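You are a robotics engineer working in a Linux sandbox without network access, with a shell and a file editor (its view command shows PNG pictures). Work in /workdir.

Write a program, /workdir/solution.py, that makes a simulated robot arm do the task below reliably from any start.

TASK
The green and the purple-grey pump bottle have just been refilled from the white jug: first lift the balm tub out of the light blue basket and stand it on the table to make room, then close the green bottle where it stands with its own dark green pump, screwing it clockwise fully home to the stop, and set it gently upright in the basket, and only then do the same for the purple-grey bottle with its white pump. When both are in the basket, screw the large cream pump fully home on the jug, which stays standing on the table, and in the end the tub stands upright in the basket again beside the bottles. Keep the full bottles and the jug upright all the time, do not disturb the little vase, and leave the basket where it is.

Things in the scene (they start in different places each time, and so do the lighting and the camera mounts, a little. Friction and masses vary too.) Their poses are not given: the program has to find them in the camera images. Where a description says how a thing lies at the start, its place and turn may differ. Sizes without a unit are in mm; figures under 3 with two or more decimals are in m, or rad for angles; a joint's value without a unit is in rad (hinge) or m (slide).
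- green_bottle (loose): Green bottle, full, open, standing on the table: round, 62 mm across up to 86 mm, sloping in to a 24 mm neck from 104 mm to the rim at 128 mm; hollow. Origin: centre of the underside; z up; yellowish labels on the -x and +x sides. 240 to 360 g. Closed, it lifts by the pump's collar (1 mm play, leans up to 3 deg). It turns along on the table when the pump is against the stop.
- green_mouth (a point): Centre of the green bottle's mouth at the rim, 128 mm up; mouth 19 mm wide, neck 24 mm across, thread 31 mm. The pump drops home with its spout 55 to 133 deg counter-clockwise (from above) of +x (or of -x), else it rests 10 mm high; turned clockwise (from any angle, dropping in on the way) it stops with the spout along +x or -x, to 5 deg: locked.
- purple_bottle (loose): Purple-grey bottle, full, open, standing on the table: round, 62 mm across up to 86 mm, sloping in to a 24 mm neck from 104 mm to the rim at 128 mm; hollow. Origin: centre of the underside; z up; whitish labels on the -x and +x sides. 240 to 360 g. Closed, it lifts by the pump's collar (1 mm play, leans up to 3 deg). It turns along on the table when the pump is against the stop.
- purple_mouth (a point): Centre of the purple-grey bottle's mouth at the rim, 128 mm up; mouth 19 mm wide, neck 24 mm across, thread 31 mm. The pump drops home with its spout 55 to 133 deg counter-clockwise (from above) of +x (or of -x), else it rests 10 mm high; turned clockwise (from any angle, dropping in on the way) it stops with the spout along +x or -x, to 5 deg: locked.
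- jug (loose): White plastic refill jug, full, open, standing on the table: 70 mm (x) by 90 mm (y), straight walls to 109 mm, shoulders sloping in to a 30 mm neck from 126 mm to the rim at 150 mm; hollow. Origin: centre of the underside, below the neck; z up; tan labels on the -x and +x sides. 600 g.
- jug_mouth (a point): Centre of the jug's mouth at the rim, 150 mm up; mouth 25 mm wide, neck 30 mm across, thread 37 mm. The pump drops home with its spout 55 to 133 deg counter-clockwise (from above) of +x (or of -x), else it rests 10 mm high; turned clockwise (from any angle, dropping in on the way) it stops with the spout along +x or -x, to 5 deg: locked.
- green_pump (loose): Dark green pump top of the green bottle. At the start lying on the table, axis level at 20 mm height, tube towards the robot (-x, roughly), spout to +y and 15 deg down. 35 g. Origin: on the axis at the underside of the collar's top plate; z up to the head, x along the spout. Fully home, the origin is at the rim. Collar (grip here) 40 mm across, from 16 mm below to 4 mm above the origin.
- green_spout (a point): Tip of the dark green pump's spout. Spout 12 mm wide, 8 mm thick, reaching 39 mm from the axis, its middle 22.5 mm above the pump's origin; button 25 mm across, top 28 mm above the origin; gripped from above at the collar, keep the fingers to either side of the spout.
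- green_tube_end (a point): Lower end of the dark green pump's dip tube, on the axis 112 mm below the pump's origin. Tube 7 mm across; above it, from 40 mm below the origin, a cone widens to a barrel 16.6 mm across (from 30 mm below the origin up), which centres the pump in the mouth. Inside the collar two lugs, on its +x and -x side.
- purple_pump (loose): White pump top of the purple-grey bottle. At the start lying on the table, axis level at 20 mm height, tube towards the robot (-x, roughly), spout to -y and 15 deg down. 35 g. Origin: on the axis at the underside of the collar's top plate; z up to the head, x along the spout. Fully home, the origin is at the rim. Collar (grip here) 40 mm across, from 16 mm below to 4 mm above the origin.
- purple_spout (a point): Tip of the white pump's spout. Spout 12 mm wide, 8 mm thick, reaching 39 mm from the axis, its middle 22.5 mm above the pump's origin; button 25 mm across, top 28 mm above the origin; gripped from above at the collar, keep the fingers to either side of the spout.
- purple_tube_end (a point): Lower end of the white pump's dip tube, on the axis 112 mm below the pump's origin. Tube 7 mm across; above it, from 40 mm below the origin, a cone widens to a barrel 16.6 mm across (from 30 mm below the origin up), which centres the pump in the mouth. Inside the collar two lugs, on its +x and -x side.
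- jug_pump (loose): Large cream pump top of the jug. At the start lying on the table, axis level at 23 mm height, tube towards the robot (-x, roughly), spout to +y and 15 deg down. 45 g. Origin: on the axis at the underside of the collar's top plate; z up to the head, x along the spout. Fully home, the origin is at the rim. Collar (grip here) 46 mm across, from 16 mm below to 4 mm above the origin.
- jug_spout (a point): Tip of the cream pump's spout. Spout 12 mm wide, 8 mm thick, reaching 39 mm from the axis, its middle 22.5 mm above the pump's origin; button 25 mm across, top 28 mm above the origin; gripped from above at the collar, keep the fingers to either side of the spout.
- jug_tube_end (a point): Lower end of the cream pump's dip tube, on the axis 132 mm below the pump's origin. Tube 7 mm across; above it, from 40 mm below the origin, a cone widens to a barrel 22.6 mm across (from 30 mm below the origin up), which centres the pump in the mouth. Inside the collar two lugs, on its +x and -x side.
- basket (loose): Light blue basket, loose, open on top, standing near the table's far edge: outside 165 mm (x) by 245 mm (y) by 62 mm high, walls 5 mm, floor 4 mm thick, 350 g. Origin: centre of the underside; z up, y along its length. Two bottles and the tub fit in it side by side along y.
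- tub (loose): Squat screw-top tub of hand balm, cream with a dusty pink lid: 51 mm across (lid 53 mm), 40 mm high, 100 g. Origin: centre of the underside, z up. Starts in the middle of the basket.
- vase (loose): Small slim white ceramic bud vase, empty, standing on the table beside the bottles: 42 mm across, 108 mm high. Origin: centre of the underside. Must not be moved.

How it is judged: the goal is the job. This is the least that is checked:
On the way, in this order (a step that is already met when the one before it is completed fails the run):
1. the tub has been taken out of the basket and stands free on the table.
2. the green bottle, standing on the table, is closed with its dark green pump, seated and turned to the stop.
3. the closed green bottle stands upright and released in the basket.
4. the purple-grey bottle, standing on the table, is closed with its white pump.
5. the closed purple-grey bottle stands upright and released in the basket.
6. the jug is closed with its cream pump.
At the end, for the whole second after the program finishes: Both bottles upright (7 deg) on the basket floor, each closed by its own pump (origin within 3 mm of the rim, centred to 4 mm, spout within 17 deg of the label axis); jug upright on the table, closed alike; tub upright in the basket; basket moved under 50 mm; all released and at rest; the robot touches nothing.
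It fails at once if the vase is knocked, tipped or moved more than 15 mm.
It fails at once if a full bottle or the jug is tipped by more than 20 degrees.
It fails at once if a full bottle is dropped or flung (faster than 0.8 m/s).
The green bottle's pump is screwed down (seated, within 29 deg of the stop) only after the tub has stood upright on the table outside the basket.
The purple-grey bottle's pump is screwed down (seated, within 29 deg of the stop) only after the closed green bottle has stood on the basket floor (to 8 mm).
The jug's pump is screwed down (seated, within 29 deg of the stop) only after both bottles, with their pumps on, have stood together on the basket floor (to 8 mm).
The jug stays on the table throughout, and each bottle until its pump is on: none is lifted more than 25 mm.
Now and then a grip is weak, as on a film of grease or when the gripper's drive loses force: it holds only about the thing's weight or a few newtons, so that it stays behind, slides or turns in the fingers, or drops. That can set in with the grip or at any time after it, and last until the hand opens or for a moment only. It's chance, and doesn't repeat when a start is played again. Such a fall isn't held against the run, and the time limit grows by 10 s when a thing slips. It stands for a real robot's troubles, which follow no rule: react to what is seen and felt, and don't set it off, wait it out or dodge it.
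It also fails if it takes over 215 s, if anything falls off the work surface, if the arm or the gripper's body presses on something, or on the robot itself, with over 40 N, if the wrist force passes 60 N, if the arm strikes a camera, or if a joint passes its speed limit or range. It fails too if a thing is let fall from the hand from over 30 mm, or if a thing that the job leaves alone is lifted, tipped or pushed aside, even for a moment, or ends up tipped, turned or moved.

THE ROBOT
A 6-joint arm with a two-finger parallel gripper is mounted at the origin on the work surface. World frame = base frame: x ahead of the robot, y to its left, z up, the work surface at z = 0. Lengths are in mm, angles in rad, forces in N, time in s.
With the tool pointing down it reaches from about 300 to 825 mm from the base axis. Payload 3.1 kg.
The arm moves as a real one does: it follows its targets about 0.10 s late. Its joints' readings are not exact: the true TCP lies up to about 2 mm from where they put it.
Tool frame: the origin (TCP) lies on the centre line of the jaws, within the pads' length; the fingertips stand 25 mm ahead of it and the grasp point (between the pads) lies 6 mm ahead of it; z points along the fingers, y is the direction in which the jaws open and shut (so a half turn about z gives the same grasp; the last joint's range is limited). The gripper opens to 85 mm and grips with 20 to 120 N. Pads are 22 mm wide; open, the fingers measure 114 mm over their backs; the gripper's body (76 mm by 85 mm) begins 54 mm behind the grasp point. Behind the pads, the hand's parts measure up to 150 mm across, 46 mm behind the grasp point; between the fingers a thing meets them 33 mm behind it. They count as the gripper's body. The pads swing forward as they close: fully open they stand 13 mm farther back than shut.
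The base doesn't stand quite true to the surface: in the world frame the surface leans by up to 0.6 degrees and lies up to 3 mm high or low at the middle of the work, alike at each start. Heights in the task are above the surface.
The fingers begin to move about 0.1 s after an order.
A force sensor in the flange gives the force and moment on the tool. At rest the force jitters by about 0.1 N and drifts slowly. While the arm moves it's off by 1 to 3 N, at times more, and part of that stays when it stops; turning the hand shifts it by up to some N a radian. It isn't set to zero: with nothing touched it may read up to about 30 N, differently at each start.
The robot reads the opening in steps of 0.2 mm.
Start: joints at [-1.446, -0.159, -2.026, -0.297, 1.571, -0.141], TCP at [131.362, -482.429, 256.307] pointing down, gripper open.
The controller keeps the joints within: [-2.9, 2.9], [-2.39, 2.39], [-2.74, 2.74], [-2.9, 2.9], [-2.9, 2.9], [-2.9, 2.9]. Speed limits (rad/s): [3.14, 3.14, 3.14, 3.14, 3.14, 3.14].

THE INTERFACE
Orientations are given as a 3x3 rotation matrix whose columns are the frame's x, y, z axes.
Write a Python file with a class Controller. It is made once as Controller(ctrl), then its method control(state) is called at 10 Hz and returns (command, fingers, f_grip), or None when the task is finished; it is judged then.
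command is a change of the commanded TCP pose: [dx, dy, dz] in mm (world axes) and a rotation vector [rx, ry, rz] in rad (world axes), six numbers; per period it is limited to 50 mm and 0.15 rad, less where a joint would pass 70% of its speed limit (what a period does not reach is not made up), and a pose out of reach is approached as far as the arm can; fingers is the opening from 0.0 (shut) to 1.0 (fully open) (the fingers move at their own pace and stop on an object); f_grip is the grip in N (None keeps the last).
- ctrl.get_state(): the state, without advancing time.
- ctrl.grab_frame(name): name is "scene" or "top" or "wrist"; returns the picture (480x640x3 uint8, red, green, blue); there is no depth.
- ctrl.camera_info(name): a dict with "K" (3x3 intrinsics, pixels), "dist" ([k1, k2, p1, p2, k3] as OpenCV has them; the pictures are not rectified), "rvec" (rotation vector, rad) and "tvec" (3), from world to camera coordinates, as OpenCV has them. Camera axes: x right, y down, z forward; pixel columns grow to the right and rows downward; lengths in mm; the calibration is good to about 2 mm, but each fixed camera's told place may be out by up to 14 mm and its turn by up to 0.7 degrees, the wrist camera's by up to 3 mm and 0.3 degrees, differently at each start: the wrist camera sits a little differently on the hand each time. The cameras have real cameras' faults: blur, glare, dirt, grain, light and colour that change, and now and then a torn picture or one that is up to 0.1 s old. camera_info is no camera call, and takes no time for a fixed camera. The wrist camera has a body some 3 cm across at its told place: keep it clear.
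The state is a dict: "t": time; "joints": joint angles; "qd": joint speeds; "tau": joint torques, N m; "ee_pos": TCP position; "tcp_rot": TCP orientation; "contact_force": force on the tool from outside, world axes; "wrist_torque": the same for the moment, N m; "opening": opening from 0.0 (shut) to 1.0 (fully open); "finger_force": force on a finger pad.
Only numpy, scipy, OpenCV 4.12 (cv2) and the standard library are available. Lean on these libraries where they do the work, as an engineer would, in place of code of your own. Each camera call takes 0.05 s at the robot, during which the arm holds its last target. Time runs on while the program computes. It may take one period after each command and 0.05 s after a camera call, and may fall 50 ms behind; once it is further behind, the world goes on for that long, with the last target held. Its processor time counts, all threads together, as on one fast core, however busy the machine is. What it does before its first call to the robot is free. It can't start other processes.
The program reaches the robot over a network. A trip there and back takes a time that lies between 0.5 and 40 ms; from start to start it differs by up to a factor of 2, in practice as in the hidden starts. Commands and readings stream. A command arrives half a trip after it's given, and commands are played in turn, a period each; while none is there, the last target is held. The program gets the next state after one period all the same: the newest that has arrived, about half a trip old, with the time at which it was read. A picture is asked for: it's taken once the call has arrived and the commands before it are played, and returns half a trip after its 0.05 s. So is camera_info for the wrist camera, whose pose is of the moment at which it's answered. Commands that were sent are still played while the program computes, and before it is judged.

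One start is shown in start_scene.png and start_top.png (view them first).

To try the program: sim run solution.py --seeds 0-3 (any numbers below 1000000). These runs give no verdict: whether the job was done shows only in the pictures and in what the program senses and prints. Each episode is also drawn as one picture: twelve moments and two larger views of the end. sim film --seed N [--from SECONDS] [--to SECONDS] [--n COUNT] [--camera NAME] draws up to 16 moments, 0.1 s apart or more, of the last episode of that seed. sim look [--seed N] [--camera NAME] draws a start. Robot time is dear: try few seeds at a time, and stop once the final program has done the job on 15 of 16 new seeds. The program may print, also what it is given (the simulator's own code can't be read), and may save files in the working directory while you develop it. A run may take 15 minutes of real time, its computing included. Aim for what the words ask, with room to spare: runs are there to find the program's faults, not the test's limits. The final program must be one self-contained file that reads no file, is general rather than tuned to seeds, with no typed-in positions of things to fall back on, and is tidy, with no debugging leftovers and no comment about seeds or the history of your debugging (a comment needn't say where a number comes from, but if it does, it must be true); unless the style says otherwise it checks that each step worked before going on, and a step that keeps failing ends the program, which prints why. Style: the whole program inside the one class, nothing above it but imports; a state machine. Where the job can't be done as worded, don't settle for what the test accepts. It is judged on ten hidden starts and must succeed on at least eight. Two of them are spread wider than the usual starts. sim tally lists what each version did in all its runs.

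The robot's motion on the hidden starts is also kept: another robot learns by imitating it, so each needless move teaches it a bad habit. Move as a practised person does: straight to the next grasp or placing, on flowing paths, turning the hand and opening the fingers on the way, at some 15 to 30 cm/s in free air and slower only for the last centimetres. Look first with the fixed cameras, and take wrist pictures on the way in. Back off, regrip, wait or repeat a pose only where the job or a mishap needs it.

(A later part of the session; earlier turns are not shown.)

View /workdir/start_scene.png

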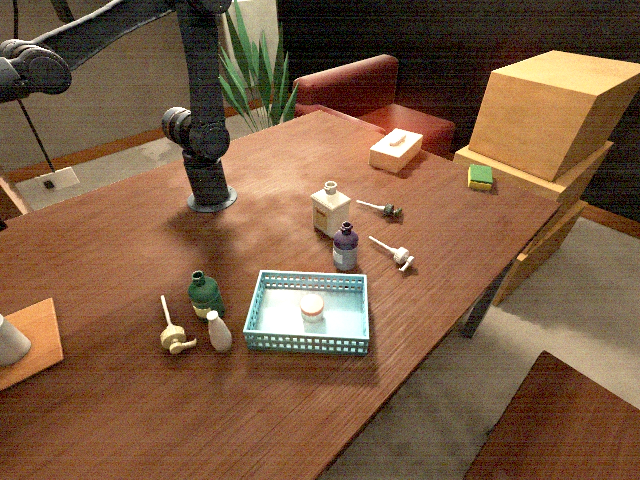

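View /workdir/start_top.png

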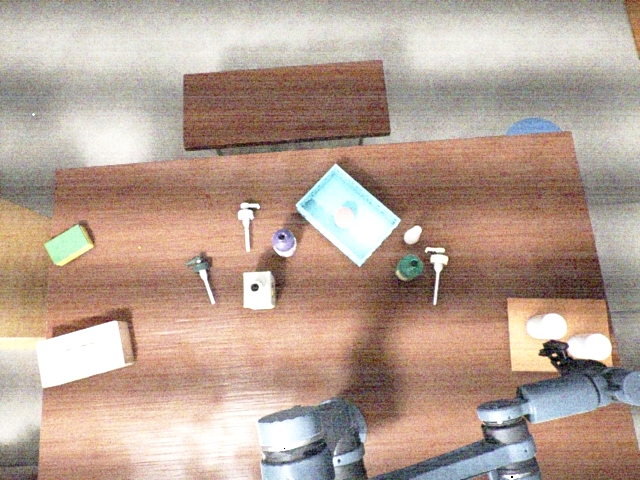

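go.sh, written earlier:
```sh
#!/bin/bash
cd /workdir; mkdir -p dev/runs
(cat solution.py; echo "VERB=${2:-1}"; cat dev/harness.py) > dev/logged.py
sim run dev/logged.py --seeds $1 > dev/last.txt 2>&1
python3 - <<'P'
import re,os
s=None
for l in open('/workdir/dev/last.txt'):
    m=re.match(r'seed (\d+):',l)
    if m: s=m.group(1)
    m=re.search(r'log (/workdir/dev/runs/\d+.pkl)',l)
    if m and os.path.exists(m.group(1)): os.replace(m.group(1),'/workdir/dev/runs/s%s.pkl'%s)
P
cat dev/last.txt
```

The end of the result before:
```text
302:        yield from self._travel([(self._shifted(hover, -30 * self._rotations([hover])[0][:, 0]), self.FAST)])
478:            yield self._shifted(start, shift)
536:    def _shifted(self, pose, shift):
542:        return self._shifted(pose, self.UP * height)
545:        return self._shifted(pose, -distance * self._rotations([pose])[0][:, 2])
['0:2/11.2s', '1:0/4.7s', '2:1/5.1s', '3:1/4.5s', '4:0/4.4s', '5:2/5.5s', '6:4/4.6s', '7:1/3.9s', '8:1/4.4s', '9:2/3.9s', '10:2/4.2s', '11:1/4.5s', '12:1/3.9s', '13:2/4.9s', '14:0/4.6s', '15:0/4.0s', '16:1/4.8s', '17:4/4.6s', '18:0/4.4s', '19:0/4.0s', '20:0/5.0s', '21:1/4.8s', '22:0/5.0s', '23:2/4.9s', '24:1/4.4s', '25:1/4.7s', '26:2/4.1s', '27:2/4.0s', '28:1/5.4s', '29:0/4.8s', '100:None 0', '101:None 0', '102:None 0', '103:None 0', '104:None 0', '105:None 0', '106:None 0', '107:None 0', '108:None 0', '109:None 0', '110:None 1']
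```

```bash
cd /workdir; cp solution.py dev/v8.py; cat > dev/brief.sh <<'E'
grep -v "^    [0-9.]* \(survey\|pick_tub\|place_tub\|pick_pump\|carry_pump\|insert\|regrip\|screw\|stow\|finish\|done\)$" | grep -v "log /work\|printed:\|drawn"
E
time dev/go.sh 200-207 | sh dev/brief.sh
```

```text
seed 200: ran (109.61 s, 2.31 s of it while the program computed)
  peaks (forces smoothed over 0.04 s; joint_speed as a share of its limit): {'wrist_N': 12.86, 'joint_speed': 0.54}
        plan tilt 44 head 306 room 33.0 cost 5.6
        fit green_pump 0.37 d=[-5.5  0. ] 1.5
        plan tilt 44 head 306 room 33.0 cost 5.7
        hold True 0.45 0.44
        drops True [116. 111. 106.]
        feed 2.0
        closure True d=[0.8 0. ] proud 0->0 dyaw 0 angle [111. 106.] left 140
        lock None dyaw -0 angle [ 1. -4.] lead 0.0
        along True [0.55 0.38]
        plan tilt 44 head 0 room 18.0 cost 8.2
        fit purple_pump 0.44 d=[-2.  8.] 2.2
        plan tilt 44 head 0 room 17.0 cost 8.7
        39.3 WEAK True 11.1
        39.6 WEAK False 52.7
        hold False 0.21 0.38
    41.8 s, carry_pump: the purple_pump has moved in the fingers; going on with put_back
    41.7 put_back
        plan tilt 36 head 210 room 36.0 cost 8.4
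        plan tilt 36 head 210 room 36.0 cost 8.5
        hold True 0.38 0.39
        drops False [35.]
        feed 12.0
        closure True d=[ 0.  -1.5] proud 10->10 dyaw -4 angle [31.] left 140
    60.8 seat
    64.5 s, seat: the purple_pump needs a fresh grip; going on with regrip
        closure True d=[1.5 0. ] proud 0->0 dyaw 4 angle [98.] left 140
        lock None dyaw -0 angle [-2.] lead 0.0
        along True [0.39 0.25]
        plan tilt 36 head 12 room 39.0 cost 1.8
        plan tilt 36 head 12 room 39.0 cost 1.9
        hold True 0.35 0.34
        drops True [85.]
        feed 2.0
        closure True d=[0. 0.] proud 0->0 dyaw -0 angle [87.] left 97
        lock None dyaw -0 angle [-3.] lead 0.0
        98.5 WEAK True 6.9
    98.5 slipped
    99.0 s, slipped: the tub slipped in the fingers; going on with put_back
    99.0 put_back
        99.8 WEAK False 5.4
    Done at 108.0 s
    END 108.0 jobs left []
seed 201: ran (84.47 s, 1.9 s of it while the program computed)
  peaks (forces smoothed over 0.04 s; joint_speed as a share of its limit): {'wrist_N': 13.59, 'joint_speed': 0.54}
        plan tilt 44 head 6 room 7.0 cost 9.3
        plan tilt 36 head 6 room 11.0 cost 7.4
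        hold True 0.43 0.43
        drops True [66.]
        feed 2.0
        closure True d=[1.5 0.8] proud 0->0 dyaw 4 angle [70.] left 140
        lock None dyaw -4 angle [  1.  -4. 116.] lead 0.0
        along True [0.72 0.54]
        plan tilt 21 head 228 room 12.0 cost 7.1
        plan tilt 21 head 228 room 8.0 cost 8.5
        hold True 0.49 0.48
        drops True [103.  98.]
        feed 2.0
        closure True d=[0.  0.8] proud 0->0 dyaw 0 angle [103.  98.] left 140
        lock None dyaw -0 angle [3.] lead 0.0
        along True [0.82 0.52]
        plan tilt 36 head 324 room 39.0 cost 2.1
        plan tilt 36 head 324 room 39.0 cost 2.2
        hold True 0.37 0.38
        drops True [91.]
        feed 2.0
        closure True d=[0.8 0. ] proud 0->0 dyaw 0 angle [92.] left 102
        lock None dyaw -0 angle [-1.] lead 0.0
    Done at 82.9 s
    END 82.8 jobs left []
seed 202: ran (83.07 s, 2.15 s of it while the program computed)
  peaks (forces smoothed over 0.04 s; joint_speed as a share of its limit): {'wrist_N': 11.85, 'joint_speed': 0.58}
        plan tilt 36 head 18 room 36.0 cost 2.2
        plan tilt 36 head 18 room 36.0 cost 2.3
        hold True 0.45 0.45
        18.2 WEAK True 2.7
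        18.3 WEAK False 53.6
        drops True [98. 93.]
        feed 2.0
        closure True d=[-0.8  0.8] proud 0->0 dyaw -0 angle [98.] left 140
        lock None dyaw -0 angle [-2.] lead 0.0
        along True [0.59 0.47]
        plan tilt 44 head 306 room 33.0 cost 3.5
        plan tilt 44 head 306 room 33.0 cost 3.5
        hold True 0.49 0.49
        drops True [101.  96.]
        42.2 WEAK True 4.9
        42.4 WEAK False 51.4
        feed 2.0
        closure True d=[1.5 0. ] proud 0->0 dyaw 0 angle [96.] left 140
        lock None dyaw -0 angle [96.  1. -4.] lead 0.0
        along True [0.79 0.53]
        plan tilt 28 head 162 room 12.0 cost 3.8
        plan tilt 28 head 162 room 12.0 cost 3.9
        hold True 0.41 0.40
        drops True [104.]
        feed 2.0
        closure True d=[-1.5 -0.8] proud 0->0 dyaw 0 angle [104.] left 114
        lock None dyaw -0 angle [-2.] lead 0.0
    Done at 81.5 s
    END 81.4 jobs left []
seed 203: ran (103.73 s, 2.29 s of it while the program computed)
  peaks (forces smoothed over 0.04 s; joint_speed as a share of its limit): {'wrist_N': 20.15, 'joint_speed': 0.55}
        plan tilt 36 head 330 room 36.0 cost 2.5
        plan tilt 36 head 330 room 36.0 cost 2.6
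        hold True 0.31 0.30
        drops True [100.  95.  90.  85.]
        feed 2.0
        closure True d=[0.  0.8] proud 0->0 dyaw 0 angle [100.  95.  90.] left 140
        lock None dyaw -4 angle [  7.   2.  -3.  -8. -23. -28. 147. 142. 137. 122. 117.  97.  92.  87.
      82.  77.  62.  57.  52.  27.  22.] lead 0.0
        along True [0.64 0.46]
        plan tilt 36 head 264 room 36.0 cost 3.4
        plan tilt 36 head 264 room 36.0 cost 3.5
        38.2 WEAK True 10.7
        38.3 WEAK False 53.3
        hold True 0.45 0.52
        drops True [84. 79.]
        feed 106.6
    43.7 s, insert: the purple_pump stuck 107 mm over the rim; going on with carry_pump
        hold False 0.45 0.52
    45.4 s, carry_pump: the purple_pump has moved in the fingers; going on with put_back
    45.3 put_back
        plan tilt 36 head 264 room 36.0 cost 3.4
        plan tilt 36 head 264 room 36.0 cost 3.5
        hold True 0.42 0.42
        drops True [84. 79.]
        feed 2.0
        closure True d=[-0.8  0.8] proud 0->0 dyaw 4 angle [88.] left 140
        lock None dyaw -0 angle [-2.] lead 0.0
        along True [0.71 0.48]
        plan tilt 36 head 264 room 39.0 cost 4.0
        plan tilt 36 head 264 room 39.0 cost 4.0
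        hold True 0.38 0.38
        drops True [100.]
        feed 2.0
        closure True d=[1.5 0. ] proud 0->0 dyaw 0 angle [100.] left 110
        lock None dyaw -0 angle [-2.] lead 0.0
    Done at 102.2 s
    END 102.1 jobs left []
seed 204: ran (81.23 s, 1.48 s of it while the program computed)
  peaks (forces smoothed over 0.04 s; joint_speed as a share of its limit): {'wrist_N': 8.22, 'joint_speed': 0.55}
        plan tilt 36 head 162 room 31.0 cost 1.9
        plan tilt 36 head 162 room 33.0 cost 1.9
        hold True 0.35 0.35
        drops True [97. 92. 87.]
        feed 2.0
        closure True d=[ 0.8 -0.8] proud 0->0 dyaw 0 angle [92.] left 140
        lock None dyaw -0 angle [-3.] lead 0.0
        along True [0.71 0.53]
        plan tilt 36 head 198 room 24.0 cost 4.6
        plan tilt 36 head 198 room 18.0 cost 4.6
        hold True 0.46 0.46
        drops True [98.]
        feed 2.0
        closure True d=[-1.5  1.5] proud 0->0 dyaw 0 angle [98.] left 140
        lock None dyaw -0 angle [ -2. 118.] lead 0.0
        along True [0.61 0.4 ]
        plan tilt 36 head 12 room 30.0 cost 2.0
        plan tilt 36 head 12 room 39.0 cost 2.1
        hold True 0.45 0.45
        drops True [70.]
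        feed 2.0
        closure True d=[-0.8 -0.8] proud 0->0 dyaw -0 angle [69.] left 79
        lock None dyaw -0 angle [-3.] lead 0.0
    Done at 79.7 s
    END 79.6 jobs left []
seed 205: ran (93.02 s, 1.89 s of it while the program computed)
  peaks (forces smoothed over 0.04 s; joint_speed as a share of its limit): {'wrist_N': 16.38, 'joint_speed': 0.49}
        plan tilt 36 head 282 room 23.0 cost 5.3
        plan tilt 36 head 282 room 21.0 cost 5.4
        hold True 0.36 0.36
        drops True [117. 112.]
        feed 2.0
        closure True d=[ 0.8 -0.8] proud 0->0 dyaw 4 angle [121. 116.] left 140
        lock None dyaw -4 angle [-3.] lead 0.0
        along True [0.69 0.53]
        plan tilt 36 head 288 room 23.0 cost 5.5
        plan tilt 36 head 288 room 23.0 cost 5.6
        hold True 0.46 0.45
        drops True [118. 113.]
        feed 2.0
        closure True d=[0.8 0. ] proud 0->0 dyaw -4 angle [114. 109.] left 140
        lock None dyaw -0 angle [-1.] lead 0.0
        along True [0.82 0.49]
        plan tilt 36 head 180 room 39.0 cost 2.0
        plan tilt 36 head 180 room 39.0 cost 2.0
        hold True 0.40 0.40
        drops True [80.]
        feed 2.0
        closure True d=[ 0.8 -0.8] proud 0->0 dyaw 0 angle [80.] left 90
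        lock None dyaw -4 angle [-6.] lead 0.0
        80.7 WEAK True 10.7
    80.7 slipped
        80.8 WEAK False 52.0
    81.2 s, slipped: the tub slipped in the fingers; going on with put_back
    81.2 put_back
    Done at 91.5 s
    END 91.4 jobs left []
seed 206: ran (85.48 s, 2.38 s of it while the program computed)
  peaks (forces smoothed over 0.04 s; joint_speed as a share of its limit): {'wrist_N': 9.68, 'joint_speed': 0.49}
        plan tilt 36 head 36 room 16.0 cost 1.9
        plan tilt 36 head 36 room 20.0 cost 2.1
        hold True 0.41 0.40
        drops True [96.]
        feed 2.0
        closure True d=[0.8 0. ] proud 0->0 dyaw 4 angle [100.] left 140
        lock None dyaw -0 angle [0.] lead 0.0
        along True [0.58 0.33]
        plan tilt 28 head 132 room 17.0 cost 5.1
        plan tilt 28 head 132 room 17.0 cost 5.1
        hold True 0.53 0.52
        drops True [112.]
        feed 2.0
        closure True d=[0.8 0. ] proud 0->0 dyaw 0 angle [112.] left 140
        lock None dyaw 4 angle [ -4. -24.  61.] lead 0.0
        along True [0.58 0.43]
        plan tilt 36 head 312 room 39.0 cost 5.3
        plan tilt 36 head 312 room 39.0 cost 5.4
        hold True 0.46 0.45
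        drops True [114.]
        feed 2.0
        closure True d=[ 0.8 -1.5] proud 0->0 dyaw 4 angle [117.] left 127
        lock None dyaw -0 angle [-3.] lead 0.0
    Done at 83.9 s
    END 83.9 jobs left []
seed 207: ran (97.4 s, 1.88 s of it while the program computed)
  peaks (forces smoothed over 0.04 s; joint_speed as a share of its limit): {'wrist_N': 10.03, 'joint_speed': 0.52}
        plan tilt 44 head 18 room 11.0 cost 7.2
        plan tilt 36 head 342 room 16.0 cost 8.5
        hold True 0.32 0.32
        drops False [37. 32. 27.]
        feed 12.0
        closure True d=[0.  0.8] proud 10->10 dyaw 4 angle [36.] left 140
    27.3 seat
        lock None dyaw -4 angle [-0. -5.] lead 0.0
        along True [0.59 0.47]
        plan tilt 28 head 234 room 39.0 cost 8.5
        plan tilt 28 head 234 room 39.0 cost 8.5
        hold True 0.43 0.42
        drops False [39. 34. 29. 24.]
        feed 12.0
        closure True d=[-2.2  0.8] proud 10->10 dyaw 0 angle [29. 24.] left 140
    52.4 seat
    56.0 s, seat: the purple_pump needs a fresh grip; going on with regrip
        closure True d=[1.5 0. ] proud 0->0 dyaw 0 angle [94. 89.] left 140
        lock None dyaw -0 angle [114.  -1.] lead 0.0
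        along True [0.8 0.5]
        plan tilt 28 head 126 room 15.0 cost 8.1
        plan tilt 28 head 126 room 17.0 cost 8.1
        hold True 0.48 0.49
        drops False [159.]
        feed 12.0
        closure False d=[-2.2 -0.8] proud 10->10 dyaw 0 angle [-21.] left 10
    81.0 seat
        lock None dyaw -0 angle [-2.] lead 0.0
    Done at 95.9 s
    END 95.8 jobs left []
8 run

real	14m46.608s
user	0m0.171s
sys	0m0.118s
```

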